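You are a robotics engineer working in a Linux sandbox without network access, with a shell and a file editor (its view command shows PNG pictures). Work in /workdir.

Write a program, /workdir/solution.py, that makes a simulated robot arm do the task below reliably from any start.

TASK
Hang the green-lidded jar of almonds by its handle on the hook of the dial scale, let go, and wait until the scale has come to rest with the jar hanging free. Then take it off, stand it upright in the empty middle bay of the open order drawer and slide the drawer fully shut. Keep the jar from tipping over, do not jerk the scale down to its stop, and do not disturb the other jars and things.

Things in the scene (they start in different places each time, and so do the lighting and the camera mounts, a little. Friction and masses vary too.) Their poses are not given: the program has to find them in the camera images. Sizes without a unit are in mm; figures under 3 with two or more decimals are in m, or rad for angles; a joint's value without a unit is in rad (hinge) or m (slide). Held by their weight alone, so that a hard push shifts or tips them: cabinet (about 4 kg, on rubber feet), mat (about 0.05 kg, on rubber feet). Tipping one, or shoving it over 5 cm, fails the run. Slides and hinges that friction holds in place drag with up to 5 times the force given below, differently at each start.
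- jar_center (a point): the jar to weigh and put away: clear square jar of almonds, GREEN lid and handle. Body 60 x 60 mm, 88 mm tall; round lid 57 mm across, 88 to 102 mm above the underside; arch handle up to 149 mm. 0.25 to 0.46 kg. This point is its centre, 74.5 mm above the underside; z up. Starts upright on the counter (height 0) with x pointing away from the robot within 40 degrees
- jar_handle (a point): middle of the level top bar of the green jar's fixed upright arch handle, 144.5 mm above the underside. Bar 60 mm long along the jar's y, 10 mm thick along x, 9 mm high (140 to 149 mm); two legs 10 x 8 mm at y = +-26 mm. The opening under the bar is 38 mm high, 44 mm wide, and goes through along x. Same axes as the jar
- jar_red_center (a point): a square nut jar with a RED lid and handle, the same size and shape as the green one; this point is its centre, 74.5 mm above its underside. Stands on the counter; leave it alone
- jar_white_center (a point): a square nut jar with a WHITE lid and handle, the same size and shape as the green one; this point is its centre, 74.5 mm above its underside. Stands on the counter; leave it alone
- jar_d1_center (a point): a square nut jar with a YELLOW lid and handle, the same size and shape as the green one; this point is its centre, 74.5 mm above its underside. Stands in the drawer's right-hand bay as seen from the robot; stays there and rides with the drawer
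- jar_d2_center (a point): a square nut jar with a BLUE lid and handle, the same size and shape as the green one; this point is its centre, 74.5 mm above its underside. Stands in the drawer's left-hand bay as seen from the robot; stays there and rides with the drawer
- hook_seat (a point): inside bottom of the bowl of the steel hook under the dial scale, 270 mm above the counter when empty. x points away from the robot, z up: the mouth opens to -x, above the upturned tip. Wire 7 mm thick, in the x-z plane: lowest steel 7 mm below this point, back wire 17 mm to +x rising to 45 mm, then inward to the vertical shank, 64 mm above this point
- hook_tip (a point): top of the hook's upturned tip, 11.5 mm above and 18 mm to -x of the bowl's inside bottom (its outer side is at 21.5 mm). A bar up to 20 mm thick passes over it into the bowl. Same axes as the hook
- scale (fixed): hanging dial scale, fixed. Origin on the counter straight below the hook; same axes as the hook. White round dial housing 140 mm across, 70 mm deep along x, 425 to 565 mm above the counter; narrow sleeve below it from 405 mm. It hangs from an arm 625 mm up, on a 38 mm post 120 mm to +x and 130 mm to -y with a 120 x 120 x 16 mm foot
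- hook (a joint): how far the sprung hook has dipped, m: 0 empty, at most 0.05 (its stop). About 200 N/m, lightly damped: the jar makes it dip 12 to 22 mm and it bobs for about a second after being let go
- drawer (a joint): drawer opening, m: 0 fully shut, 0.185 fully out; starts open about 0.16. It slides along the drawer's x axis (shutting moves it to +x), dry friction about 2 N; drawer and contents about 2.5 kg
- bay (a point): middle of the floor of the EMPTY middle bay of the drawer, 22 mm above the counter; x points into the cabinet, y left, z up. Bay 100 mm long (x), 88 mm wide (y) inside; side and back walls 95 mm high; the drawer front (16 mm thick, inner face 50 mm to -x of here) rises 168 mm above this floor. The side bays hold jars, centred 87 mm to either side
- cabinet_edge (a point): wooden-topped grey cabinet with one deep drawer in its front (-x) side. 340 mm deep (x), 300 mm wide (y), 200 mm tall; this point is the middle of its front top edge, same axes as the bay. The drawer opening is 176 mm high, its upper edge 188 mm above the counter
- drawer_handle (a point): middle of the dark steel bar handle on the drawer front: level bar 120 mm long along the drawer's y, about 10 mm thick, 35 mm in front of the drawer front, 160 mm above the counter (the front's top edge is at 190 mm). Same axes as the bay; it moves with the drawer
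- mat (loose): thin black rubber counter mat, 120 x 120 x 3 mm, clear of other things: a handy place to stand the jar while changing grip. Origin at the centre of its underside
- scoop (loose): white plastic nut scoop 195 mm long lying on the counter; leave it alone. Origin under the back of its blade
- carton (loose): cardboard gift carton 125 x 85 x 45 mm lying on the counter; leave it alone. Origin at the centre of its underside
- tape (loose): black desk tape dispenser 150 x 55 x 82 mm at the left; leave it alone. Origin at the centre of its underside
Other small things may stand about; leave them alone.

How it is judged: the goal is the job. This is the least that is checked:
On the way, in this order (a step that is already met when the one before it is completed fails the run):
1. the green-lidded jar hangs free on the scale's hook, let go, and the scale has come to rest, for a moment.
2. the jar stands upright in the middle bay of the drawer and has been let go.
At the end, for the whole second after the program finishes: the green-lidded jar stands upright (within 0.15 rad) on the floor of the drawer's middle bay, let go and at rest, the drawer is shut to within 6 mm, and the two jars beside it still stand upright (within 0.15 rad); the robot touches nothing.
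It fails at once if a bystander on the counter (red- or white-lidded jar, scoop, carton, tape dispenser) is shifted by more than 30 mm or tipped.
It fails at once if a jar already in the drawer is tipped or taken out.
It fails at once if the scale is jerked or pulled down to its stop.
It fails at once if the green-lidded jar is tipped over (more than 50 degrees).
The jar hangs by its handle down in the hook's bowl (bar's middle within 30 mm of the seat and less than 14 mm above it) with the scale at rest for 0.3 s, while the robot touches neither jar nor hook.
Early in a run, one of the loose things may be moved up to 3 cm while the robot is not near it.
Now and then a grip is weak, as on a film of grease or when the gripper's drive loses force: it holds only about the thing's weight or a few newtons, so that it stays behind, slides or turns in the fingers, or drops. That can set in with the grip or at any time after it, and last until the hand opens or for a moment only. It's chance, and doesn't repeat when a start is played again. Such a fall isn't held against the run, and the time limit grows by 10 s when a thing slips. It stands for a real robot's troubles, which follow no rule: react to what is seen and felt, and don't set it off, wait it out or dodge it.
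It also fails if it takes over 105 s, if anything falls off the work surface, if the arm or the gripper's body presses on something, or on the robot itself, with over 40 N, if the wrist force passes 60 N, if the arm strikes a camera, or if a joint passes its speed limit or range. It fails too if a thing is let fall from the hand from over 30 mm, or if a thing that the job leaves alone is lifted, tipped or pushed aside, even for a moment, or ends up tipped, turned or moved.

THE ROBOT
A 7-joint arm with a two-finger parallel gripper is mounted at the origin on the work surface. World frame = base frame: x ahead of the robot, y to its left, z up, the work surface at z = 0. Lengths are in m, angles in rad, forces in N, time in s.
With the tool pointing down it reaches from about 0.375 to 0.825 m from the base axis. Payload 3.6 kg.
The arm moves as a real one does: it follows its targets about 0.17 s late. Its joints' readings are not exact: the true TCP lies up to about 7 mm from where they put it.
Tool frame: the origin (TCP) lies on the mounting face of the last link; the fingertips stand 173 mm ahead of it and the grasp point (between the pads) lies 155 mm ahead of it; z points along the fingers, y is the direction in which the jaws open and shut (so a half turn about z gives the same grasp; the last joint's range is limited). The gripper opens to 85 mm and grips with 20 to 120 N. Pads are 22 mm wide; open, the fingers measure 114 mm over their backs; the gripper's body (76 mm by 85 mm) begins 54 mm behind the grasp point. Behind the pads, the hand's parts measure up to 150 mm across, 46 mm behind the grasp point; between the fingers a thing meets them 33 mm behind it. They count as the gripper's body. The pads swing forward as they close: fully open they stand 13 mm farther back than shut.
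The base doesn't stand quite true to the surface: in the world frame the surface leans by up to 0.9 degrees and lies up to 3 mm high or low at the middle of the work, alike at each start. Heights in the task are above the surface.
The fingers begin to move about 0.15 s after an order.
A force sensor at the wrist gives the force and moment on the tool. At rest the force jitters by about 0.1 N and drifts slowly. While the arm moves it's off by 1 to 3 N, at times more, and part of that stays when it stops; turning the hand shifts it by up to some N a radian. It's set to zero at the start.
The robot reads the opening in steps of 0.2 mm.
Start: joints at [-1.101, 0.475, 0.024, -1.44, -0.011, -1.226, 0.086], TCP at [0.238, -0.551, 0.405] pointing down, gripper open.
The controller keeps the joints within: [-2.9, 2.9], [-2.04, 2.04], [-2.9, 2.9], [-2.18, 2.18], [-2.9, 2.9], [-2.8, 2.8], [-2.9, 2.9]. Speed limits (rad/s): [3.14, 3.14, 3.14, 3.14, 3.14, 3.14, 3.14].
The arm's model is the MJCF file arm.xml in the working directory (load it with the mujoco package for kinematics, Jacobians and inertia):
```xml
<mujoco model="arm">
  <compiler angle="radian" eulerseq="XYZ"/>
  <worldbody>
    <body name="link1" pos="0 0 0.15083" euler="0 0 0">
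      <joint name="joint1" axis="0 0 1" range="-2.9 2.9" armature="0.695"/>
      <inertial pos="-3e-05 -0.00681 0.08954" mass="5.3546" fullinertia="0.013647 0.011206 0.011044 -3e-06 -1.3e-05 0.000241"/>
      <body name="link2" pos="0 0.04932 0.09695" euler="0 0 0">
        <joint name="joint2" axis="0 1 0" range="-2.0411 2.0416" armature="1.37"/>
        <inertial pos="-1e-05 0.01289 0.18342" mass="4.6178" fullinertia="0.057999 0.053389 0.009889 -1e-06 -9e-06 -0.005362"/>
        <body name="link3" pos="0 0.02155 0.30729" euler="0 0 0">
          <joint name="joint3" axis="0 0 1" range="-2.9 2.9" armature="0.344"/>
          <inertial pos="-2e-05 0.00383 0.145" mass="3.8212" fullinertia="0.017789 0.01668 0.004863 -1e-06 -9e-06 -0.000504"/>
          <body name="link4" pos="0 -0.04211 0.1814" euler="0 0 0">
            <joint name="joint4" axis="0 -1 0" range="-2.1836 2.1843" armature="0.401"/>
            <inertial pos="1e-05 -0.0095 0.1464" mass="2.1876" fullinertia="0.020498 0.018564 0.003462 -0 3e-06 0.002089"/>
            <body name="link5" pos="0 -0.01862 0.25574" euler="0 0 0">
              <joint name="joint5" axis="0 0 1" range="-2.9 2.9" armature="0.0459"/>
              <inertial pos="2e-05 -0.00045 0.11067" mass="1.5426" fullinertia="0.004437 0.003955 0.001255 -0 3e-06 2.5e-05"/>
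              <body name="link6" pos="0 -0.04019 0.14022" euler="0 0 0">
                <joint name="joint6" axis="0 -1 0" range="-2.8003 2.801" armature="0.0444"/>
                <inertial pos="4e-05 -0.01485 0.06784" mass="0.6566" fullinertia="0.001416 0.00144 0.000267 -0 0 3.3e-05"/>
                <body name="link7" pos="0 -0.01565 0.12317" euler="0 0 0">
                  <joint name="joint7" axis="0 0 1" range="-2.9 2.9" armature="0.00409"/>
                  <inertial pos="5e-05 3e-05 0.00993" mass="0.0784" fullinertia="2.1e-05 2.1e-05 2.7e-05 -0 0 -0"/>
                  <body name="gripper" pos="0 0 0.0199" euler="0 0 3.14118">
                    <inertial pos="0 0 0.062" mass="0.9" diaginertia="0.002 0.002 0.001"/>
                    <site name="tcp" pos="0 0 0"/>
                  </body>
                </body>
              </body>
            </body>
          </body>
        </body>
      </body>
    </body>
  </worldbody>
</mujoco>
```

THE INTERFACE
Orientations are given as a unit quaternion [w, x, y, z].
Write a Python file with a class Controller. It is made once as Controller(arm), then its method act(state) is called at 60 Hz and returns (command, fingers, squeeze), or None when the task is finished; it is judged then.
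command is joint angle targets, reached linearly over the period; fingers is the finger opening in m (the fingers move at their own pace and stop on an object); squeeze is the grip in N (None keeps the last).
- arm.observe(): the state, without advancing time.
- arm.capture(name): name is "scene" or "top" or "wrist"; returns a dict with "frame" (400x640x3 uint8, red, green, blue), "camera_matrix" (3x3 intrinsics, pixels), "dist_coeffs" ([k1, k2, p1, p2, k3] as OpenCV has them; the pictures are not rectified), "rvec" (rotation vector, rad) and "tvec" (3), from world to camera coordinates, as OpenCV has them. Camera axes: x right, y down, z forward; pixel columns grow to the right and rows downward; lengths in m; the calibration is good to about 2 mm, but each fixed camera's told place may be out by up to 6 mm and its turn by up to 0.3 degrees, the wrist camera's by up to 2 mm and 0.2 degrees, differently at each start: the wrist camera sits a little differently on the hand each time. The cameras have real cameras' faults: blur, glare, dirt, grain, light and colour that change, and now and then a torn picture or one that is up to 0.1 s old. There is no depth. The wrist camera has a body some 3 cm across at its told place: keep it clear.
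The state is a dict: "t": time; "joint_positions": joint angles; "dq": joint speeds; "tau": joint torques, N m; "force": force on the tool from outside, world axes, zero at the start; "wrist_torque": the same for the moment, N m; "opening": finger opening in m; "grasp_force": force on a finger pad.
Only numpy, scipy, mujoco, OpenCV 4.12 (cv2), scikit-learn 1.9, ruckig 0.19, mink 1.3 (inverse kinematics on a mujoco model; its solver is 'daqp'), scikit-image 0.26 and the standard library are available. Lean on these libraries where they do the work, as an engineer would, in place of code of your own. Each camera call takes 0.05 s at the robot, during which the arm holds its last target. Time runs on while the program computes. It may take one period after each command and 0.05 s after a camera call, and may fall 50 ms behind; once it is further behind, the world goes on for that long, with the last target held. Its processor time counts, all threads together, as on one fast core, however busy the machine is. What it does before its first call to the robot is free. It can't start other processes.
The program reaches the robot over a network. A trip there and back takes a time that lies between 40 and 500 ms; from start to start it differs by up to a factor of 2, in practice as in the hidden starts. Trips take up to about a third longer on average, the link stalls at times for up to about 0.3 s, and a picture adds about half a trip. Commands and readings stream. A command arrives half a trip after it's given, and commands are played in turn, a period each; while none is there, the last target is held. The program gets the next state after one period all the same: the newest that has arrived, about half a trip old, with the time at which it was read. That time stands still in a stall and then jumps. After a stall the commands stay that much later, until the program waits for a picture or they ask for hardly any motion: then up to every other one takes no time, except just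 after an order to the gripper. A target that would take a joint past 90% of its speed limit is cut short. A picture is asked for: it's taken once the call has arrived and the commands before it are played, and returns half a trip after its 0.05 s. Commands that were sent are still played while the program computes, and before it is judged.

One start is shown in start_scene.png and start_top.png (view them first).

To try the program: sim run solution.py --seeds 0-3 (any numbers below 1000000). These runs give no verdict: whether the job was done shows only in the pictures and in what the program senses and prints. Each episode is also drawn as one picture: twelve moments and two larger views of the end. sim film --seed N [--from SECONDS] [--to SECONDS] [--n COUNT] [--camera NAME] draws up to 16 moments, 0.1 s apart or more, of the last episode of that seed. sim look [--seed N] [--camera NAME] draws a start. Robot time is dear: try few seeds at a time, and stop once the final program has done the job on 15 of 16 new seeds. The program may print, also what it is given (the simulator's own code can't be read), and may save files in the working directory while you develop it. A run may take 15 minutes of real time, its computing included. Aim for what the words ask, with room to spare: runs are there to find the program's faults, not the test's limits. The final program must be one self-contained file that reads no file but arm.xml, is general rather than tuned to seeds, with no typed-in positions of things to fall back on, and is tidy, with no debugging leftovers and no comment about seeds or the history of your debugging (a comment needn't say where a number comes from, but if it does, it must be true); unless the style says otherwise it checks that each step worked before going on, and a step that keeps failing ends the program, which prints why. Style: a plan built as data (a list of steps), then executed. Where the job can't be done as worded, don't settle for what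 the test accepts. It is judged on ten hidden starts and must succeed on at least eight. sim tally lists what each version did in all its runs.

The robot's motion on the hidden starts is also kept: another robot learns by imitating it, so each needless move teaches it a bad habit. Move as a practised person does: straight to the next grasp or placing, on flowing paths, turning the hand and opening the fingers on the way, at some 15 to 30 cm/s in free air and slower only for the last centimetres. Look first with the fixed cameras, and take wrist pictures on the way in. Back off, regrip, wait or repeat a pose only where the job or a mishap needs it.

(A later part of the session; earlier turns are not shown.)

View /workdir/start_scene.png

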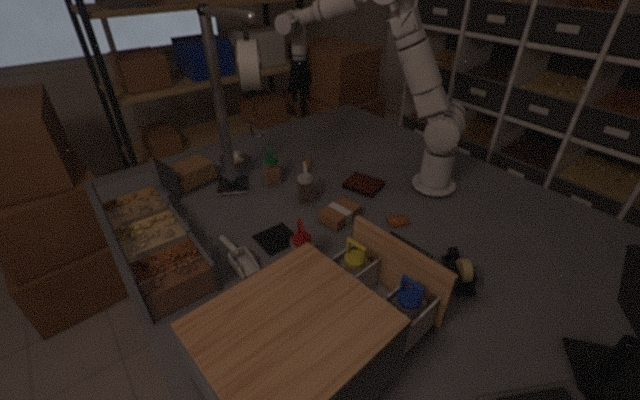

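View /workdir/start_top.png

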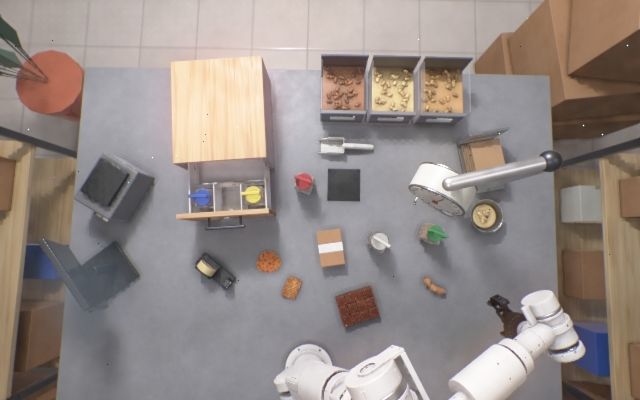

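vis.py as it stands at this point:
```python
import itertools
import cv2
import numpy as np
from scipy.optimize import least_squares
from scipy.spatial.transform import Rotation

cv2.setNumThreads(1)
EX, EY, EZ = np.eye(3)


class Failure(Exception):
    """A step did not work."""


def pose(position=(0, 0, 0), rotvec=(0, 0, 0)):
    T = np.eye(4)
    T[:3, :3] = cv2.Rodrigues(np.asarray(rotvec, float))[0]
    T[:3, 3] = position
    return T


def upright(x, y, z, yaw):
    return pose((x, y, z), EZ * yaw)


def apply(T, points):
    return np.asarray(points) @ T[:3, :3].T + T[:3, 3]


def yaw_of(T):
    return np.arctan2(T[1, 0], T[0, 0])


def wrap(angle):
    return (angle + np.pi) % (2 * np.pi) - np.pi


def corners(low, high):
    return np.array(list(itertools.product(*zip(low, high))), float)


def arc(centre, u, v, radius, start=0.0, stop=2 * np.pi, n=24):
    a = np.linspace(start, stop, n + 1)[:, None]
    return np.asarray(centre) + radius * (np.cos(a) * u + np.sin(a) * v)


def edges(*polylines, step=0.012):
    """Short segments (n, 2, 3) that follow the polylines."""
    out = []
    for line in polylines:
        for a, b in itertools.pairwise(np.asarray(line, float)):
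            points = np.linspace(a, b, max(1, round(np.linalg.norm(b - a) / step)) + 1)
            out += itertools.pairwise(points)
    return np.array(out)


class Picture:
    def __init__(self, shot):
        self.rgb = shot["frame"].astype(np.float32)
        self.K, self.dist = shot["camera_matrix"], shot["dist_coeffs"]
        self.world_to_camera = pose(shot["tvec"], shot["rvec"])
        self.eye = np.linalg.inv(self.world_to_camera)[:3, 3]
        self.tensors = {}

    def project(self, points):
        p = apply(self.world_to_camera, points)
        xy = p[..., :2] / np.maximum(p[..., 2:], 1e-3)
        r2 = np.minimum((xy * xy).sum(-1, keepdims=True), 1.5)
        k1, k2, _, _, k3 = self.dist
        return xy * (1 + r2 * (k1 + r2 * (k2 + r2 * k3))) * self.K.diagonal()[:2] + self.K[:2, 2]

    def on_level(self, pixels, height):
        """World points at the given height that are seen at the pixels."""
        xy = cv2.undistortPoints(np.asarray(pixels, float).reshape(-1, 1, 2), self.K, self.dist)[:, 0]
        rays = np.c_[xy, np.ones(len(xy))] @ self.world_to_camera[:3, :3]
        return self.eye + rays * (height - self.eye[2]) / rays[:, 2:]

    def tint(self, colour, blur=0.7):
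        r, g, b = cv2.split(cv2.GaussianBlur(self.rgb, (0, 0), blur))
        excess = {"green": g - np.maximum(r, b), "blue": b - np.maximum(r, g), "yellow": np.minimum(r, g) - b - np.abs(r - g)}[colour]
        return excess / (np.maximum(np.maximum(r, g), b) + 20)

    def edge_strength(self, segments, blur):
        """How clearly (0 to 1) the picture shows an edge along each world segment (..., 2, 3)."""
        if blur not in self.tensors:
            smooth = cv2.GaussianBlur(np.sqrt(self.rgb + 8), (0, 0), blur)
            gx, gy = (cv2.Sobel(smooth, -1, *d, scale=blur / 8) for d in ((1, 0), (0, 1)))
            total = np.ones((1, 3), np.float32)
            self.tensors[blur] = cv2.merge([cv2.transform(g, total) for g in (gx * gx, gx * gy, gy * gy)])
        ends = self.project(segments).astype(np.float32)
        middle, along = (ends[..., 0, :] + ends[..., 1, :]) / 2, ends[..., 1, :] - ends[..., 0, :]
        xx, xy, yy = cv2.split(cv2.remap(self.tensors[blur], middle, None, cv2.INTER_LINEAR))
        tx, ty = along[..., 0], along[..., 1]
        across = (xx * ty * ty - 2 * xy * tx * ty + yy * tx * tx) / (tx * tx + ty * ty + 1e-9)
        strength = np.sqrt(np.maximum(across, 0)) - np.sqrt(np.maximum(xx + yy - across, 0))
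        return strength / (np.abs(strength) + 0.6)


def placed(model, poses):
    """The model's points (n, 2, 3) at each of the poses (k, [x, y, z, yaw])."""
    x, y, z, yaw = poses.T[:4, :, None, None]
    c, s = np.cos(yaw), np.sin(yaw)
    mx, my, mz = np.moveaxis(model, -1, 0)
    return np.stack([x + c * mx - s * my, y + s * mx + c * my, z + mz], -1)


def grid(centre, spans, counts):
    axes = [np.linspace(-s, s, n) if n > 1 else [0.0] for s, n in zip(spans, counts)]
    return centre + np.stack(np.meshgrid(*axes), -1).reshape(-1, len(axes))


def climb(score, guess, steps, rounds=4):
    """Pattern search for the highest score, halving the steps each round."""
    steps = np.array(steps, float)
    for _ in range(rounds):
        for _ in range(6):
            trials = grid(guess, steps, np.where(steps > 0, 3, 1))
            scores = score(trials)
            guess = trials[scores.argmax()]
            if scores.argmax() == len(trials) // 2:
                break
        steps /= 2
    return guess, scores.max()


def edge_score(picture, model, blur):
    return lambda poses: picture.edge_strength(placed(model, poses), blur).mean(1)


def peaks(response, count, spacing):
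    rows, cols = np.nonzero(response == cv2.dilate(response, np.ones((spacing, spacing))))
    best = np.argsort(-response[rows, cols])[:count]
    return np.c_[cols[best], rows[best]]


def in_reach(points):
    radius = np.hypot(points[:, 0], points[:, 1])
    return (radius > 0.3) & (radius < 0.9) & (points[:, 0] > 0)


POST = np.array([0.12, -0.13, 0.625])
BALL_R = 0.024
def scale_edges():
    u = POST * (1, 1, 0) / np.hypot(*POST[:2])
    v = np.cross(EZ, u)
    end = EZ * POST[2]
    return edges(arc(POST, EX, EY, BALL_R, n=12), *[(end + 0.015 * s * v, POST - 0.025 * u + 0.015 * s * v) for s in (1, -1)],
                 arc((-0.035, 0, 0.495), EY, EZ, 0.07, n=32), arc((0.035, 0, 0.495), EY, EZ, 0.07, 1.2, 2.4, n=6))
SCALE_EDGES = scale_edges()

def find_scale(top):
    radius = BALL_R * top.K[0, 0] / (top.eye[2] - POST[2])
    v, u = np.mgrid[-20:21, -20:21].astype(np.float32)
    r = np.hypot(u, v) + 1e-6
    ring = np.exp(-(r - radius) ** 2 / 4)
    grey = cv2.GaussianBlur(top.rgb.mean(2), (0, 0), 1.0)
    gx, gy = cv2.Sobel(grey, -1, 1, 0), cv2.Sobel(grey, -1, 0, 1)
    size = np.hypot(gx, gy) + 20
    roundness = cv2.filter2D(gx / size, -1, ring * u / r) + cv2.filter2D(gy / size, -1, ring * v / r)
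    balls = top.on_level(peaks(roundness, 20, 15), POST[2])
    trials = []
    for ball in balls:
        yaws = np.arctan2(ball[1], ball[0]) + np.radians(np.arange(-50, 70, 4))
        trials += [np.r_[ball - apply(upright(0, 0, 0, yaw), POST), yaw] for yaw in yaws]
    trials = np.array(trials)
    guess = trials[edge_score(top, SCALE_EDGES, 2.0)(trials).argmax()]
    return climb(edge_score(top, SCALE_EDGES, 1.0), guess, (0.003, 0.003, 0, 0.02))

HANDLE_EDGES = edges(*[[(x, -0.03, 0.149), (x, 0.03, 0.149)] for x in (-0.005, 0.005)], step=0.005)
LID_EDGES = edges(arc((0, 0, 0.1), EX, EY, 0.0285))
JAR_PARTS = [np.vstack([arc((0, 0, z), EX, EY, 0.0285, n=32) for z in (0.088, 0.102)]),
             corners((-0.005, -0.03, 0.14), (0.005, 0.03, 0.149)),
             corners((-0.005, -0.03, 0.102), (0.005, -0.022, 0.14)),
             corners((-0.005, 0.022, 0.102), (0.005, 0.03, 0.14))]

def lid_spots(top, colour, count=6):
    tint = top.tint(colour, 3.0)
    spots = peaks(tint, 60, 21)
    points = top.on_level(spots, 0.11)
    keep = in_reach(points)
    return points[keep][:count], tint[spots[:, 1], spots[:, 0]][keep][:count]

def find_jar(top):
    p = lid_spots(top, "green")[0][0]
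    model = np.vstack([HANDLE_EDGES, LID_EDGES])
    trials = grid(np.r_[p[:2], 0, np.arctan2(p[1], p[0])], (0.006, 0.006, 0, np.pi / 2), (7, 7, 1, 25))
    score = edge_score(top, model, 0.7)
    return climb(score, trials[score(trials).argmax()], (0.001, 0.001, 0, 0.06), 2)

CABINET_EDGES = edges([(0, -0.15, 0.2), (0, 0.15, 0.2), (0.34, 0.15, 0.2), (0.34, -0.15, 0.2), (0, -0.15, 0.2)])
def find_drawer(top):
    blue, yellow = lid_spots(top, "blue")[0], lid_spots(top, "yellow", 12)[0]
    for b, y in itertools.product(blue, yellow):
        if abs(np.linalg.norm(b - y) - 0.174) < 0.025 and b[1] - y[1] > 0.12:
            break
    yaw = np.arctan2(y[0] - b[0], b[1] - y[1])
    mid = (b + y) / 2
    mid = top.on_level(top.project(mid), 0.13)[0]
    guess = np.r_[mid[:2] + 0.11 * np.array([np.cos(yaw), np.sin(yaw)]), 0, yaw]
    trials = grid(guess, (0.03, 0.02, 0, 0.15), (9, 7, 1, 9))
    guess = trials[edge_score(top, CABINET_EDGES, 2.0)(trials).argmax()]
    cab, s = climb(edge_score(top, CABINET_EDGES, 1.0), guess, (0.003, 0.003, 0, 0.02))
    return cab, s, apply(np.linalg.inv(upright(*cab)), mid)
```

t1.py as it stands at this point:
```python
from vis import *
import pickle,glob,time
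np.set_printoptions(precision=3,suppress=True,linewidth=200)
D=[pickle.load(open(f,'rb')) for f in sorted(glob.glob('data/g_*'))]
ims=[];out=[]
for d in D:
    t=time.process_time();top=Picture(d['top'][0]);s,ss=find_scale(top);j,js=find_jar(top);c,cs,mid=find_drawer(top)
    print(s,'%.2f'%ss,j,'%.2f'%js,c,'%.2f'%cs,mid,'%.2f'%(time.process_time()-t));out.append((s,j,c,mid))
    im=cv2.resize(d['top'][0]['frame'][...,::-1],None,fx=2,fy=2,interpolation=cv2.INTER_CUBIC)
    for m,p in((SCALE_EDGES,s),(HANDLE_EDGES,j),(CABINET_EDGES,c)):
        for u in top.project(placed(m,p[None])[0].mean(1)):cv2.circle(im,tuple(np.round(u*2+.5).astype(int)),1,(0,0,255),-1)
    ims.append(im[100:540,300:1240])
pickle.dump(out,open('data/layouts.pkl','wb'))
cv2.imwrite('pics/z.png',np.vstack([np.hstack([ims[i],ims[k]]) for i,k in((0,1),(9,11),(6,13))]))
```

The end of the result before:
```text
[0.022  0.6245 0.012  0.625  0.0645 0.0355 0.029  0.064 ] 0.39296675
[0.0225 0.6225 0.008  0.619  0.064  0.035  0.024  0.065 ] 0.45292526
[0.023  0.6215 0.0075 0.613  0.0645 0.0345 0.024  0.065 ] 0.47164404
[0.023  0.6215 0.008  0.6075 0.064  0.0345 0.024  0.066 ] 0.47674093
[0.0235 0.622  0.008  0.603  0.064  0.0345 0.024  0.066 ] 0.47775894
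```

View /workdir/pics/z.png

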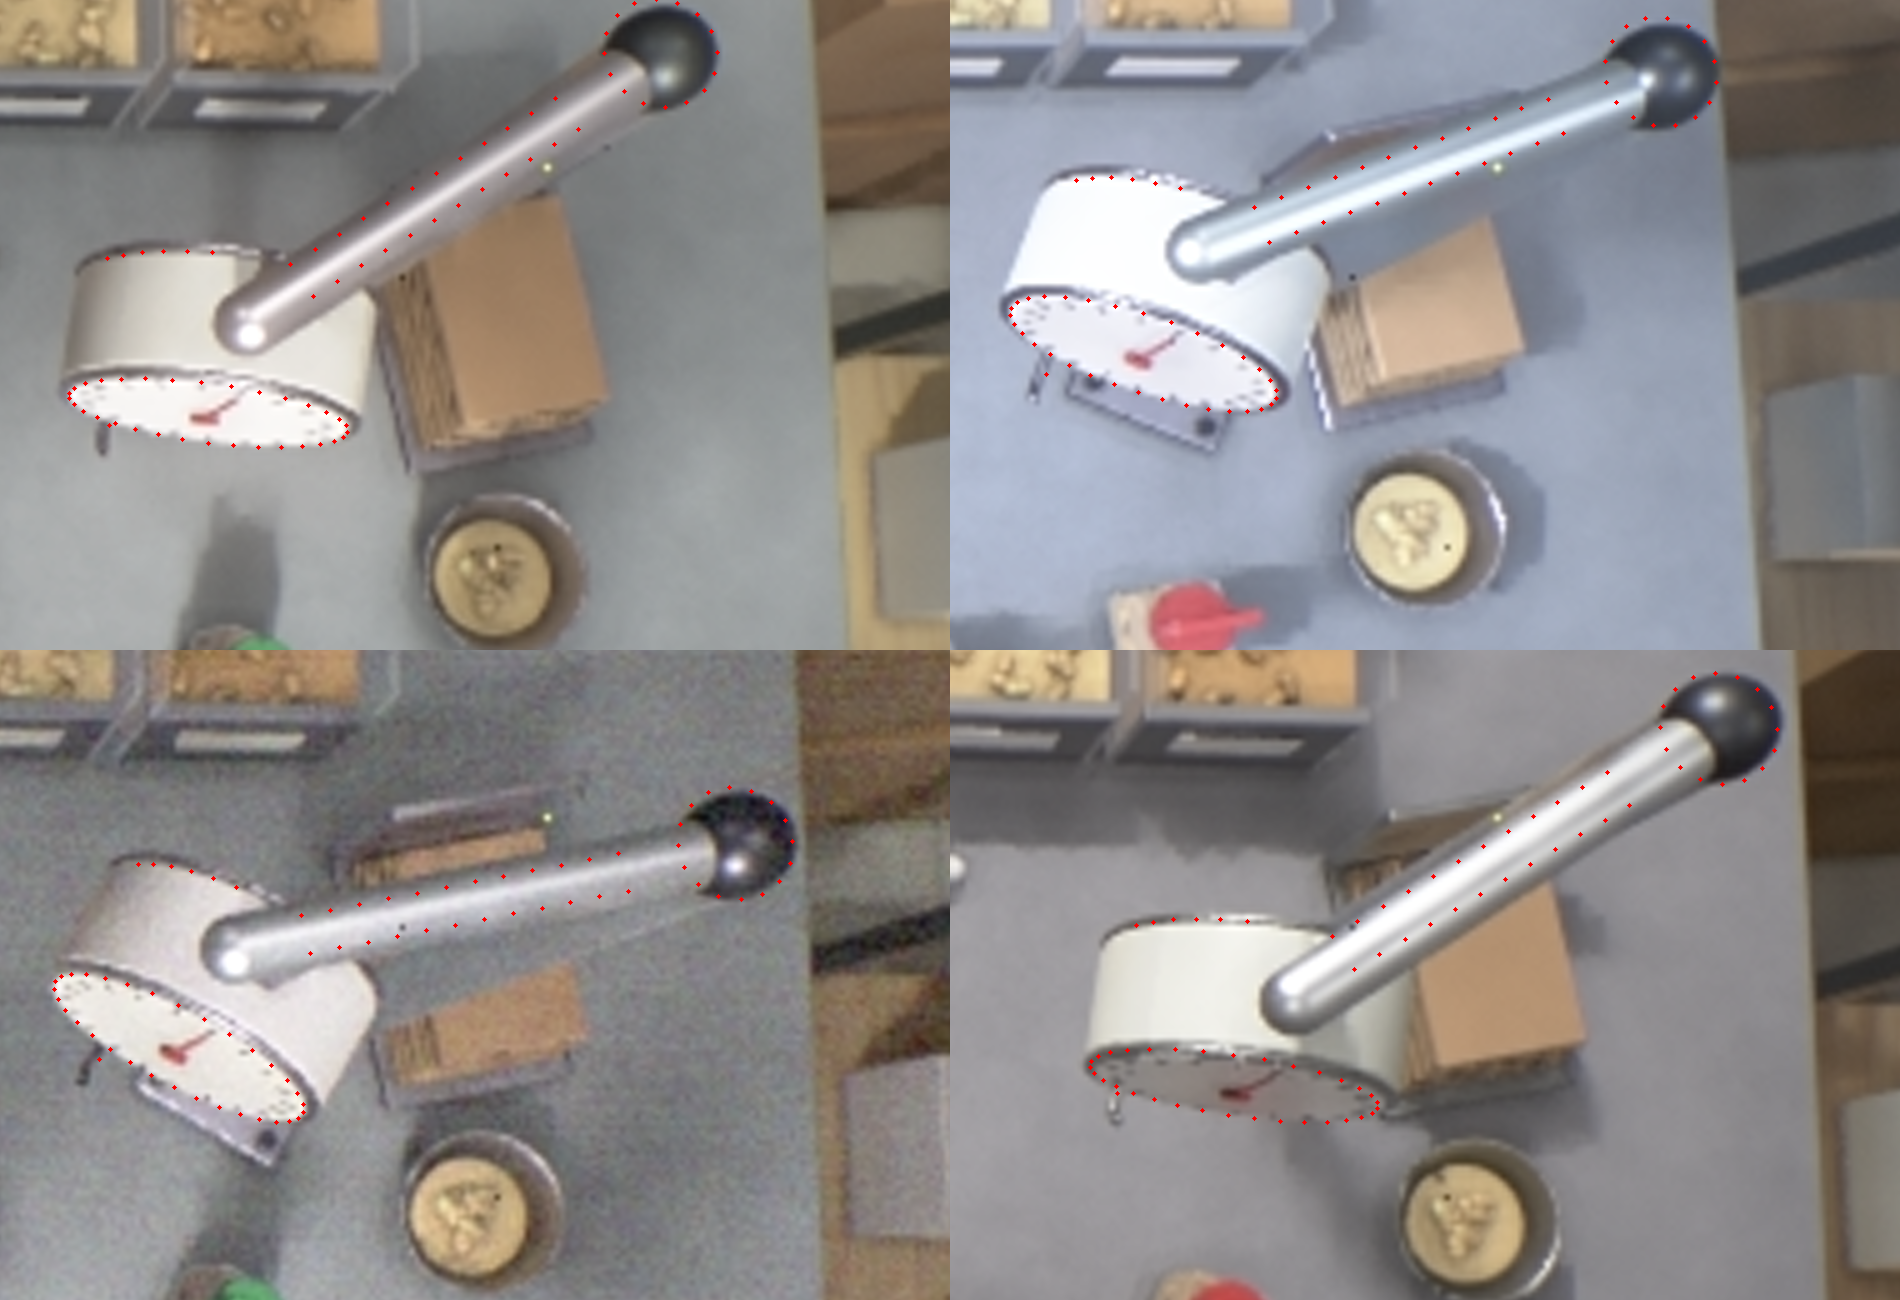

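```bash
cd /workdir; python - <<'E'
s=open('vis.py').read()
a=s.index('BALL_R = 0.024');b=s.index('HANDLE_EDGES')
s=s[:a]+'''BALL_R = 0.023
def scale_edges():
    u = POST * (1, 1, 0) / np.hypot(*POST[:2])
    v = np.cross(EZ, u)
    end = EZ * POST[2]
    return edges(arc(POST, EX, EY, BALL_R, n=16), *[(end + 0.008 * s * v, POST - 0.03 * u + 0.008 * s * v) for s in (1, -1)],
                 arc(end - 0.021 * u, v, -u, 0.012, 0, np.pi, n=6),
                 arc((-0.0345, 0, 0.495), EY, EZ, 0.0645, n=32), arc((0.024, 0, 0.495), EY, EZ, 0.066, 0.3, 1.3, n=6))
SCALE_EDGES = scale_edges()

def find_scale(top):
    radius = BALL_R * top.K[0, 0] / (top.eye[2] - POST[2])
    v, u = np.mgrid[-20:21, -20:21].astype(np.float32)
    r = np.hypot(u, v) + 1e-6
    ring = np.exp(-(r - radius) ** 2 / 4)
    grey = cv2.GaussianBlur(top.rgb.mean(2), (0, 0), 1.0)
    gx, gy = cv2.Sobel(grey, -1, 1, 0), cv2.Sobel(grey, -1, 0, 1)
    size = np.hypot(gx, gy) + 20
    roundness = cv2.filter2D(gx / size, -1, ring * u / r) + cv2.filter2D(gy / size, -1, ring * v / r)
    balls = top.on_level(peaks(roundness, 12, 15), POST[2])
    score = edge_score(top, SCALE_EDGES, 1.0)
    guesses = []
    for ball in balls:
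        trials = grid(np.r_[ball[:2], 0, np.arctan2(ball[1], ball[0])], (0.003, 0.003, 0, 1.0), (3, 3, 1, 60))
        trials[:, :2] -= placed(POST[None, None], trials * (0, 0, 0, 1))[:, 0, 0, :2]
        scores = score(trials)
        guesses.append((scores.max(), trials[scores.argmax()]))
    sc=[g[0] for g in guesses];print(np.argmax(sc),np.sort(sc)[-2:],end=' ')
    return climb(score, max(guesses, key=lambda g: g[0])[1], (0.002, 0.002, 0, 0.02))

'''+s[b:]
open('vis.py','w').write(s)
E
python t1.py
```

```text
4 [0.159 0.163] [0.231 0.041 0.    0.953] 0.16 [ 0.666  0.026  0.    -0.268] 0.20 [ 0.691  0.298  0.    -0.098] 0.55 [-0.109  0.005  0.13 ] 0.25
6 [0.144 0.148] [ 0.171 -0.273  0.     0.03 ] 0.16 [ 0.469 -0.412  0.    -0.459] 0.33 [0.673 0.299 0.    0.091] 0.59 [-0.118 -0.001  0.13 ] 0.24
3 [0.188 0.199] [ 0.494  0.097  0.    -0.423] 0.21 [ 0.646 -0.104  0.    -0.522] 0.28 [ 0.677  0.297  0.    -0.085] 0.65 [-0.109 -0.009  0.13 ] 0.24
4 [0.206 0.508] [ 0.611 -0.28   0.    -0.183] 0.52 [ 0.466 -0.418  0.    -0.304] 0.26 [ 0.693  0.304  0.    -0.087] 0.60 [-0.107  0.002  0.13 ] 0.23
4 [0.178 0.229] [ 0.695 -0.116  0.    -0.023] 0.25 [ 0.474 -0.43   0.    -0.501] 0.34 [0.663 0.272 0.    0.018] 0.54 [-0.112 -0.002  0.13 ] 0.24
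8 [0.177 0.178] [0.333 0.43  0.    0.391] 0.19 [ 0.66   0.028  0.    -0.189] 0.36 [ 0.69   0.307  0.    -0.045] 0.56 [-0.103 -0.001  0.13 ] 0.24
4 [0.196 0.509] [ 0.622 -0.292  0.    -0.54 ] 0.52 [ 0.47  -0.433  0.    -0.411] 0.25 [ 0.677  0.287  0.    -0.023] 0.65 [-0.108 -0.002  0.13 ] 0.24
2 [0.161 0.185] [ 0.539  0.048  0.    -1.169] 0.19 [ 0.627 -0.118  0.    -0.211] 0.33 [0.671 0.294 0.    0.057] 0.62 [-0.111 -0.001  0.13 ] 0.23
6 [0.196 0.495] [ 0.598 -0.306  0.    -0.191] 0.50 [ 0.672  0.024  0.    -0.225] 0.30 [ 0.685  0.314  0.    -0.051] 0.61 [-0.111 -0.003  0.13 ] 0.24
7 [0.183 0.464] [ 0.622 -0.283  0.    -0.432] 0.48 [ 0.672  0.027  0.    -0.157] 0.27 [0.701 0.274 0.    0.055] 0.42 [-0.107 -0.005  0.13 ] 0.23
6 [0.174 0.526] [ 0.612 -0.291  0.    -0.503] 0.54 [ 0.466 -0.422  0.    -0.314] 0.28 [ 0.697  0.292  0.    -0.073] 0.61 [-0.109  0.     0.13 ] 0.23
11 [0.184 0.267] [ 0.584 -0.328  0.    -0.302] 0.29 [ 0.623 -0.11   0.    -0.174] 0.20 [ 0.656  0.304  0.    -0.09 ] 0.45 [-0.106 -0.003  0.13 ] 0.24
4 [0.18  0.191] [ 0.586 -0.125  0.    -0.569] 0.20 [ 0.472 -0.41   0.    -0.243] 0.24 [ 0.668  0.32   0.    -0.065] 0.54 [-0.108 -0.     0.13 ] 0.24
2 [0.199 0.413] [ 0.603 -0.291  0.    -0.373] 0.43 [ 0.492 -0.426  0.    -0.056] 0.27 [ 0.704  0.319  0.    -0.043] 0.56 [-0.104 -0.009  0.13 ] 0.24
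6 [0.242 0.251] [ 0.656 -0.092  0.    -0.59 ] 0.26 [ 0.458 -0.424  0.    -0.555] 0.29 [0.689 0.276 0.    0.078] 0.55 [-0.107 -0.001  0.13 ] 0.24
8 [0.232 0.339] [ 0.625 -0.327  0.    -0.432] 0.48 [ 0.656  0.031  0.    -0.421] 0.26 [ 0.687  0.319  0.    -0.087] 0.58 [-0.11   0.001  0.13 ] 0.24
```

```bash
cd /workdir; python - <<'E'
s=open('vis.py').read()
a=s.index('def find_scale');b=s.index('HANDLE_EDGES')
s=s[:a]+'''HUB = np.array([-0.037, 0, 0.495])
def find_scale(top):
    r, g, b = cv2.split(top.rgb)
    red = (r - np.maximum(g, b)) / (r + 20)
    hubness = cv2.GaussianBlur(red, (0, 0), 1.5) - cv2.blur(np.abs(g - b) / (r + 20) + np.abs(red), (21, 21))
    hubs = top.on_level(peaks(hubness, 30, 15), HUB[2])
    score = edge_score(top, SCALE_EDGES, 1.0)
    guesses = []
    for hub in hubs[in_reach(hubs)][:10]:
        trials = grid(np.r_[hub[:2], 0, np.arctan2(hub[1], hub[0])], (0.003, 0.003, 0, 0.8), (3, 3, 1, 50))
        trials[:, :2] -= placed(HUB[None, None], trials * (0, 0, 0, 1))[:, 0, 0, :2]
        scores = score(trials)
        guesses.append((scores.max(), trials[scores.argmax()]))
    sc=[g[0] for g in guesses];print(np.argmax(sc),np.sort(sc)[-2:],end=' ')
    return climb(score, max(guesses, key=lambda g: g[0])[1], (0.002, 0.002, 0, 0.02))

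'''+s[b:]
open('vis.py','w').write(s)
E
python t1.py
```

```text
1 [0.112 0.463] [ 0.581 -0.296  0.    -0.227] 0.48 [ 0.666  0.026  0.    -0.268] 0.20 [ 0.691  0.298  0.    -0.098] 0.55 [-0.109  0.005  0.13 ] 0.19
1 [0.119 0.479] [ 0.608 -0.312  0.    -0.511] 0.49 [ 0.469 -0.412  0.    -0.459] 0.33 [0.673 0.299 0.    0.091] 0.59 [-0.118 -0.001  0.13 ] 0.18
1 [0.108 0.369] [ 0.614 -0.316  0.    -0.2  ] 0.39 [ 0.646 -0.104  0.    -0.522] 0.28 [ 0.677  0.297  0.    -0.085] 0.65 [-0.109 -0.009  0.13 ] 0.16
1 [0.131 0.494] [ 0.611 -0.28   0.    -0.186] 0.52 [ 0.466 -0.418  0.    -0.304] 0.26 [ 0.693  0.304  0.    -0.087] 0.60 [-0.107  0.002  0.13 ] 0.17
3 [0.186 0.404] [ 0.608 -0.296  0.    -0.463] 0.44 [ 0.474 -0.43   0.    -0.501] 0.34 [0.663 0.272 0.    0.018] 0.54 [-0.112 -0.002  0.13 ] 0.17
7 [0.109 0.509] [ 0.621 -0.288  0.    -0.406] 0.54 [ 0.66   0.028  0.    -0.189] 0.36 [ 0.69   0.307  0.    -0.045] 0.56 [-0.103 -0.001  0.13 ] 0.17
1 [0.13  0.511] [ 0.622 -0.292  0.    -0.538] 0.52 [ 0.47  -0.433  0.    -0.411] 0.25 [ 0.677  0.287  0.    -0.023] 0.65 [-0.108 -0.002  0.13 ] 0.17
1 [0.13  0.417] [ 0.582 -0.299  0.    -0.467] 0.44 [ 0.627 -0.118  0.    -0.211] 0.33 [0.671 0.294 0.    0.057] 0.62 [-0.111 -0.001  0.13 ] 0.18
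1 [0.135 0.488] [ 0.598 -0.306  0.    -0.191] 0.50 [ 0.672  0.024  0.    -0.225] 0.30 [ 0.685  0.314  0.    -0.051] 0.61 [-0.111 -0.003  0.13 ] 0.17
3 [0.131 0.465] [ 0.622 -0.283  0.    -0.434] 0.48 [ 0.672  0.027  0.    -0.157] 0.27 [0.701 0.274 0.    0.055] 0.42 [-0.107 -0.005  0.13 ] 0.17
1 [0.227 0.52 ] [ 0.612 -0.291  0.    -0.501] 0.54 [ 0.466 -0.422  0.    -0.314] 0.28 [ 0.697  0.292  0.    -0.073] 0.61 [-0.109  0.     0.13 ] 0.16
2 [0.147 0.274] [ 0.584 -0.328  0.    -0.3  ] 0.29 [ 0.623 -0.11   0.    -0.174] 0.20 [ 0.656  0.304  0.    -0.09 ] 0.45 [-0.106 -0.003  0.13 ] 0.17
1 [0.126 0.431] [ 0.587 -0.309  0.    -0.415] 0.43 [ 0.472 -0.41   0.    -0.243] 0.24 [ 0.668  0.32   0.    -0.065] 0.54 [-0.108 -0.     0.13 ] 0.17
1 [0.119 0.418] [ 0.603 -0.291  0.    -0.375] 0.43 [ 0.492 -0.426  0.    -0.056] 0.27 [ 0.704  0.319  0.    -0.043] 0.56 [-0.104 -0.009  0.13 ] 0.17
4 [0.1   0.118] [ 0.349 -0.339  0.    -1.169] 0.14 [ 0.458 -0.424  0.    -0.555] 0.29 [0.689 0.276 0.    0.078] 0.55 [-0.107 -0.001  0.13 ] 0.17
1 [0.191 0.468] [ 0.625 -0.335  0.    -0.419] 0.48 [ 0.656  0.031  0.    -0.421] 0.26 [ 0.687  0.319  0.    -0.087] 0.58 [-0.11   0.001  0.13 ] 0.16
```

```bash
cd /workdir; cat > t3.py <<'E'
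from vis import *
import pickle,glob
D=[pickle.load(open(f,'rb')) for f in sorted(glob.glob('data/g_*'))]
L=pickle.load(open('data/layouts.pkl','rb'))
for i,d in enumerate(D):
  for k in (0,1):
    top=Picture(d['top'][k]);r,g,b=cv2.split(top.rgb)
    res=[]
    for var in range(3):
        red=(r-g)/(r+20) if var else (r - np.maximum(g, b)) / (r + 20)
        if var<2:h=cv2.GaussianBlur(red,(0,0),1.5)-2*cv2.blur(np.abs(g-b)/(r+20)+np.abs(red),(21,21))
        else:
            red=cv2.GaussianBlur((r-g)/(r+20),(0,0),1.2);ring=cv2.circle(np.zeros((15,15),np.uint8),(7,7),7,1)
            h=red-cv2.dilate(red,ring)
        hubs=top.on_level(peaks(h,60,15),.495);hubs=hubs[in_reach(hubs)]
        dd=np.linalg.norm(hubs[:,:2]-[.57,-.29],axis=1);res.append(int(np.argmax(dd<.05)) if (dd<.05).any() else -1)
    print(i,res,end='   ')
  print()
cv2.imwrite('pics/z.png',cv2.resize(D[14]['top'][0]['frame'][80:260,380:600,::-1],None,fx=4,fy=4))
E
python t3.py
```

View /workdir/pics/z.png

```text
0 [0, 0, 0]   0 [0, 0, 0]   
1 [0, 0, 0]   1 [0, 0, 0]   
2 [0, 0, 0]   2 [0, 0, 0]   
3 [0, 0, 0]   3 [0, 0, 0]   
4 [0, 0, 0]   4 [0, 0, 0]   
5 [15, 0, 0]   5 [15, 0, 0]   
6 [0, 0, 0]   6 [0, 0, 0]   
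7 [0, 0, 0]   7 [0, 0, 0]   
8 [0, 0, 0]   8 [0, 0, 0]   
9 [0, 0, 0]   9 [0, 0, 0]   
10 [0, 0, 0]   10 [0, 0, 0]   
11 [0, 0, 0]   11 [0, 0, 0]   
12 [0, 0, 0]   12 [0, 0, 0]   
13 [0, 0, 0]   13 [0, 0, 0]   
14 [-1, 0, 0]   14 [-1, 0, 0]   
15 [0, 0, 0]   15 [0, 0, 0]
```

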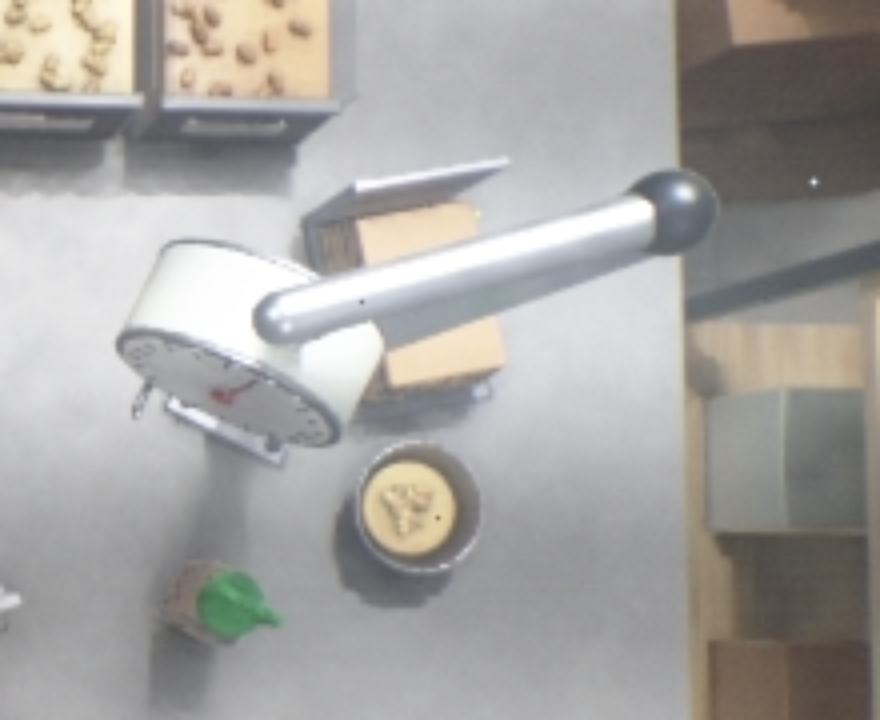

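```bash
cd /workdir; python - <<'E'
s=open('vis.py').read()
a=s.index('    r, g, b = cv2.split(top.rgb)\n    red');b=s.index('    score = edge_score(top, SCALE')
s=s[:a]+'''    r, g, _ = cv2.split(top.rgb)
    red = cv2.GaussianBlur((r - g) / (r + 20), (0, 0), 1.2)
    ring = cv2.circle(np.zeros((15, 15), np.uint8), (7, 7), 7, 1)
    hubs = top.on_level(peaks(red - cv2.dilate(red, ring), 30, 15), HUB[2])
'''+s[b:]
s=s.replace('[:10]','[:4]').replace("    sc=[g[0] for g in guesses];print(np.argmax(sc),np.sort(sc)[-2:],end=' ')\n","")
open('vis.py','w').write(s)
E
python t1.py | cut -c1-40; cat > t4.py <<'E'
from vis import *
import pickle,glob,mujoco
D=[pickle.load(open(f,'rb')) for f in sorted(glob.glob('data/g_*'))]
m=mujoco.MjModel.from_xml_path('arm.xml');d=mujoco.MjData(m)
d.qpos[:]=D[0]['st']['joint_positions'];mujoco.mj_forward(m,d)
S={4:[(0,.0,0,.06),(0,-.02,.1,.05),(0,-.02,.18,.05),(0,-.02,.25,.045)],5:[(0,0,.06,.045),(0,0,.14,.045)],6:[(0,0,0,.045),(0,-.016,.06,.04),(0,-.016,.11,.04)],8:[(0,0,.0,.04),(0,0,.06,.042),(.076,-.025,.03,.018),(0,0,.155,.01)]}
o=[]
for n,i,sl in(('top',3,np.s_[240:400,400:620]),('scene',7,np.s_[0:160,240:460])):
    P=Picture(D[i][n][0]);im=cv2.resize(P.rgb[...,::-1].astype(np.uint8),None,fx=4,fy=4,interpolation=cv2.INTER_CUBIC)
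    for b,ss in S.items():
        for s in ss:
            p=d.xpos[b]+d.xmat[b].reshape(3,3)@s[:3];u=P.project(p)*4+1.5
            cv2.circle(im,tuple(u.astype(int)),int(4*s[3]*360/apply(P.world_to_camera,p)[2]),(0,0,255),1)
    o.append(im[sl[0].start*4:sl[0].stop*4,sl[1].start*4:sl[1].stop*4])
cv2.imwrite('pics/z.png',np.hstack(o))
E
python t4.py
```

View /workdir/pics/z.png

```text
[ 0.581 -0.296  0.    -0.228] 0.48 [ 0.6
[ 0.608 -0.311  0.    -0.51 ] 0.49 [ 0.4
[ 0.614 -0.316  0.    -0.2  ] 0.39 [ 0.6
[ 0.611 -0.28   0.    -0.186] 0.52 [ 0.4
[ 0.608 -0.297  0.    -0.461] 0.44 [ 0.4
[ 0.622 -0.288  0.    -0.407] 0.54 [ 0.6
[ 0.622 -0.292  0.    -0.538] 0.52 [ 0.4
[ 0.582 -0.299  0.    -0.466] 0.44 [ 0.6
[ 0.598 -0.306  0.    -0.192] 0.50 [ 0.6
[ 0.622 -0.283  0.    -0.434] 0.48 [ 0.6
[ 0.612 -0.291  0.    -0.502] 0.54 [ 0.4
[ 0.584 -0.328  0.    -0.302] 0.29 [ 0.6
[ 0.587 -0.309  0.    -0.415] 0.43 [ 0.4
[ 0.603 -0.291  0.    -0.375] 0.43 [ 0.4
[ 0.613 -0.308  0.    -0.481] 0.40 [ 0.4
[ 0.625 -0.335  0.    -0.42 ] 0.48 [ 0.6
```

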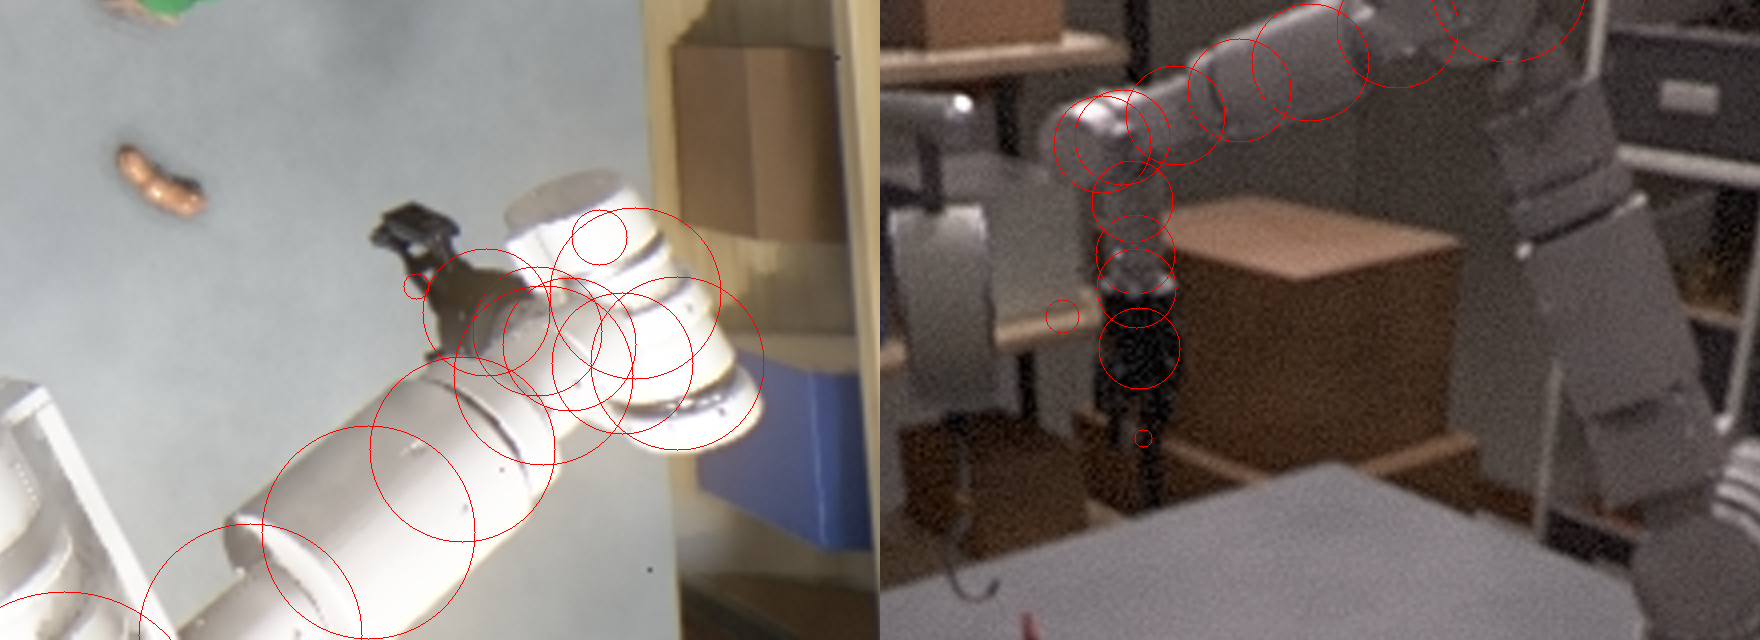

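```bash
cd /workdir; cat > kin.py <<'E'
from vis import *
import mujoco, mink
GRASP_AHEAD=0.155
FLIP=np.diag([1.,-1,-1])
BOX, CYLINDER, CAPSULE = (mujoco.mjtGeom.mjGEOM_BOX, mujoco.mjtGeom.mjGEOM_CYLINDER, mujoco.mjtGeom.mjGEOM_CAPSULE)
ROBOT={"link4":[(CAPSULE,.052,(0,-.02,0),(0,-.02,.23))],
 "link5":[(CAPSULE,.04,(0,0,0),(0,0,.14)),(CYLINDER,.042,(0,-.085,.14),(0,.06,.14))],
 "link6":[(CYLINDER,.038,(0,-.016,0),(0,-.016,.143))],
 "gripper":[(CYLINDER,.04,(0,0,0),(0,0,.06)),(BOX,(-.038,-.043,.04),(.038,.043,.101)),(BOX,(-.02,-.066,.06),(.02,.066,.115)),
   (CAPSULE,.02,(.076,-.025,.03),(.03,-.025,.01))]}
WORLD={"scale":[(CYLINDER,.07,(-.035,0,.495),(.035,0,.495)),(CAPSULE,.012,(0,0,.417),(0,0,.625)),(CAPSULE,.013,(-.015,.015,.625),POST),(CAPSULE,.022,POST*(1,1,0),POST),(CAPSULE,.004,(0,0,.33),(0,0,.41))],
 "cabinet":[(BOX,(0,-.15,0),(.34,.15,.2)),(BOX,(-.176,-.15,0),(-.16,.15,.19)),(BOX,(-.115,-.117,0),(-.105,-.057,.171)),(BOX,(-.115,.057,0),(-.105,.117,.171))]}
def add(body,shape,**k):
    if shape[0]==BOX:
        lo,hi=np.array(shape[1:]);body.add_geom(type=BOX,pos=(lo+hi)/2,size=(hi-lo)/2,**k)
    else: body.add_geom(type=shape[0],size=(shape[1],0,0),fromto=np.r_[shape[2],shape[3]],**k)
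class Model:
    def __init__(s):
        spec=mujoco.MjSpec.from_file('arm.xml')
        spec.body('gripper').add_site(name='grasp',pos=(0,0,GRASP_AHEAD))
        for n,ss in ROBOT.items():
            for i,sh in enumerate(ss):add(spec.body(n),sh,contype=1,conaffinity=0,margin=.05,name=n+'_%d'%i)
        for n,ss in WORLD.items():
            b=spec.worldbody.add_body(name=n,mocap=True)
            for i,sh in enumerate(ss):add(b,sh,contype=0,conaffinity=1,name=n+'_%d'%i)
        s.m=spec.compile();s.d=mujoco.MjData(s.m);s.c=mink.Configuration(s.m)
        s.task=mink.FrameTask('grasp','site',1.,.3);s.post=mink.PostureTask(s.m,[0,0,.03,0,0,0,0]);s.post.set_target(np.zeros(7))
        s.lim=[mink.ConfigurationLimit(s.m,min_distance_from_limits=.04)]
    def ik(s,T,q,n=1):
        s.c.update(q);s.task.set_target(mink.SE3.from_matrix(T))
        for _ in range(n):s.c.integrate_inplace(mink.solve_ik(s.c,[s.task,s.post],1.,'daqp',damping=1e-4 if n<5 else 1e-2,limits=s.lim),1.)
        return s.c.q
    def put(s,n,p):
        i=s.m.body(n).mocapid[0];s.d.mocap_pos[i]=p[:3];s.d.mocap_quat[i]=(np.cos(p[3]/2),0,0,np.sin(p[3]/2))
    def clear(s,q):
        s.d.qpos[:]=q;mujoco.mj_kinematics(s.m,s.d);mujoco.mj_collision(s.m,s.d)
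        if not s.d.ncon:return 50,''
        i=s.d.contact.dist.argmin();return int(s.d.contact.dist[i]*1000),'/'.join(s.m.geom(g).name for g in s.d.contact.geom[i])
def grip(th):
    sn,c=np.sin(th),np.cos(th);T=np.eye(4);T[:3,:3]=np.c_[(0,c,-sn),(1,0,0),(0,-sn,-c)];T[:3,3]=(0,.031,.138);return T
if __name__=='__main__':
    import pickle,time,sys
    np.set_printoptions(precision=2,suppress=True,linewidth=200)
    M=Model();G=grip(np.radians(float(sys.argv[1])))
    for s,j,c,mid in pickle.load(open('data/layouts.pkl','rb'))[:12]:
        M.put('scale',s);M.put('cabinet',c);print(j,s)
        for side in (0,np.pi):
            F=upright(0,0,0,side);o=[]
            for T in (upright(*j),pose((0,0,.15))@upright(*j),upright(*s)@pose((0,0,.152)),upright(*c)@pose((-.104,0,.022))):
                T=T@F@G;az=np.arctan2(T[1,3],T[0,3]);q=M.ik(T,np.array([az,.5,0,-1.4,0,-1.2,-wrap(yaw_of(T)-az)]),30);o.append(M.clear(q))
            print('   ',int(side),o)
    t=time.process_time()
    for _ in range(100):M.ik(T,q)
    print((time.process_time()-t)*10,'ms',q)
E
python kin.py 32
```

```text
[ 0.67  0.03  0.   -0.27] [ 0.58 -0.3   0.   -0.23]
    0 [(-16, 'gripper_3/cabinet_0'), (50, ''), (23, 'scale_4/gripper_1'), (-6, 'gripper_2/cabinet_1')]
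    3 [(50, ''), (44, 'link6_0/scale_0'), (15, 'scale_3/link5_1'), (-6, 'gripper_2/cabinet_1')]
[ 0.47 -0.41  0.   -0.46] [ 0.61 -0.31  0.   -0.51]
    0 [(14, 'link5_1/scale_0'), (-2, 'link5_1/scale_0'), (23, 'scale_4/gripper_1'), (-6, 'gripper_2/cabinet_1')]
    3 [(50, ''), (50, ''), (17, 'scale_2/link5_1'), (-6, 'gripper_2/cabinet_1')]
[ 0.65 -0.1   0.   -0.52] [ 0.61 -0.32  0.   -0.2 ]
    0 [(50, ''), (50, ''), (23, 'scale_4/gripper_1'), (-6, 'gripper_2/cabinet_1')]
    3 [(-3, 'link5_1/scale_0'), (-14, 'link6_0/scale_0'), (16, 'scale_2/link5_1'), (-6, 'gripper_2/cabinet_1')]
[ 0.47 -0.42  0.   -0.3 ] [ 0.61 -0.28  0.   -0.19]
    0 [(19, 'link5_1/scale_0'), (15, 'link5_1/scale_0'), (23, 'scale_4/gripper_1'), (-6, 'gripper_2/cabinet_1')]
    3 [(50, ''), (50, ''), (16, 'scale_2/link5_1'), (-6, 'gripper_2/cabinet_1')]
[ 0.47 -0.43  0.   -0.5 ] [ 0.61 -0.3   0.   -0.46]
    0 [(-11, 'link5_1/scale_0'), (-29, 'link5_1/scale_0'), (23, 'scale_4/gripper_1'), (-6, 'gripper_2/cabinet_1')]
    3 [(50, ''), (50, ''), (16, 'scale_2/link5_1'), (-6, 'gripper_2/cabinet_1')]
[ 0.66  0.03  0.   -0.19] [ 0.62 -0.29  0.   -0.41]
    0 [(0, 'gripper_3/cabinet_0'), (50, ''), (23, 'scale_4/gripper_1'), (-6, 'gripper_2/cabinet_1')]
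    3 [(43, 'link5_1/scale_0'), (24, 'link6_0/scale_0'), (16, 'scale_2/link5_1'), (-6, 'gripper_2/cabinet_1')]
[ 0.47 -0.43  0.   -0.41] [ 0.62 -0.29  0.   -0.54]
    0 [(8, 'link5_1/scale_0'), (-1, 'link5_1/scale_0'), (23, 'scale_4/gripper_1'), (-6, 'gripper_2/cabinet_1')]
    3 [(50, ''), (50, ''), (18, 'scale_2/link5_1'), (-6, 'gripper_2/cabinet_1')]
[ 0.63 -0.12  0.   -0.21] [ 0.58 -0.3   0.   -0.47]
    0 [(50, ''), (50, ''), (23, 'scale_4/gripper_1'), (-6, 'gripper_2/cabinet_1')]
    3 [(-45, 'link5_0/scale_0'), (-79, 'link6_0/scale_0'), (16, 'scale_2/link5_1'), (-6, 'gripper_2/cabinet_1')]
[ 0.67  0.02  0.   -0.23] [ 0.6  -0.31  0.   -0.19]
    0 [(-16, 'gripper_3/cabinet_0'), (50, ''), (23, 'scale_4/gripper_1'), (-6, 'gripper_2/cabinet_1')]
    3 [(50, ''), (49, 'link5_1/scale_0'), (15, 'scale_3/link5_1'), (-6, 'gripper_2/cabinet_1')]
[ 0.67  0.03  0.   -0.16] [ 0.62 -0.28  0.   -0.43]
    0 [(-11, 'gripper_1/cabinet_0'), (50, ''), (23, 'scale_4/gripper_1'), (-6, 'gripper_2/cabinet_1')]
    3 [(41, 'link5_1/scale_0'), (21, 'link6_0/scale_0'), (16, 'scale_2/link5_1'), (-6, 'gripper_2/cabinet_1')]
[ 0.47 -0.42  0.   -0.31] [ 0.61 -0.29  0.   -0.5 ]
    0 [(22, 'link5_1/scale_0'), (15, 'link5_1/scale_0'), (23, 'scale_4/gripper_1'), (-6, 'gripper_2/cabinet_1')]
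    3 [(50, ''), (50, ''), (17, 'scale_2/link5_1'), (-6, 'gripper_2/cabinet_1')]
[ 0.62 -0.11  0.   -0.17] [ 0.58 -0.33  0.   -0.3 ]
    0 [(50, ''), (50, ''), (23, 'scale_4/gripper_1'), (-6, 'gripper_2/cabinet_1')]
    3 [(-16, 'scale_4/link5_1'), (-56, 'link6_0/scale_0'), (15, 'scale_2/link5_1'), (-6, 'gripper_2/cabinet_1')]
0.0856615599999988 ms [ 0.24  0.52  0.07 -1.67  0.66 -0.84  1.54]
```

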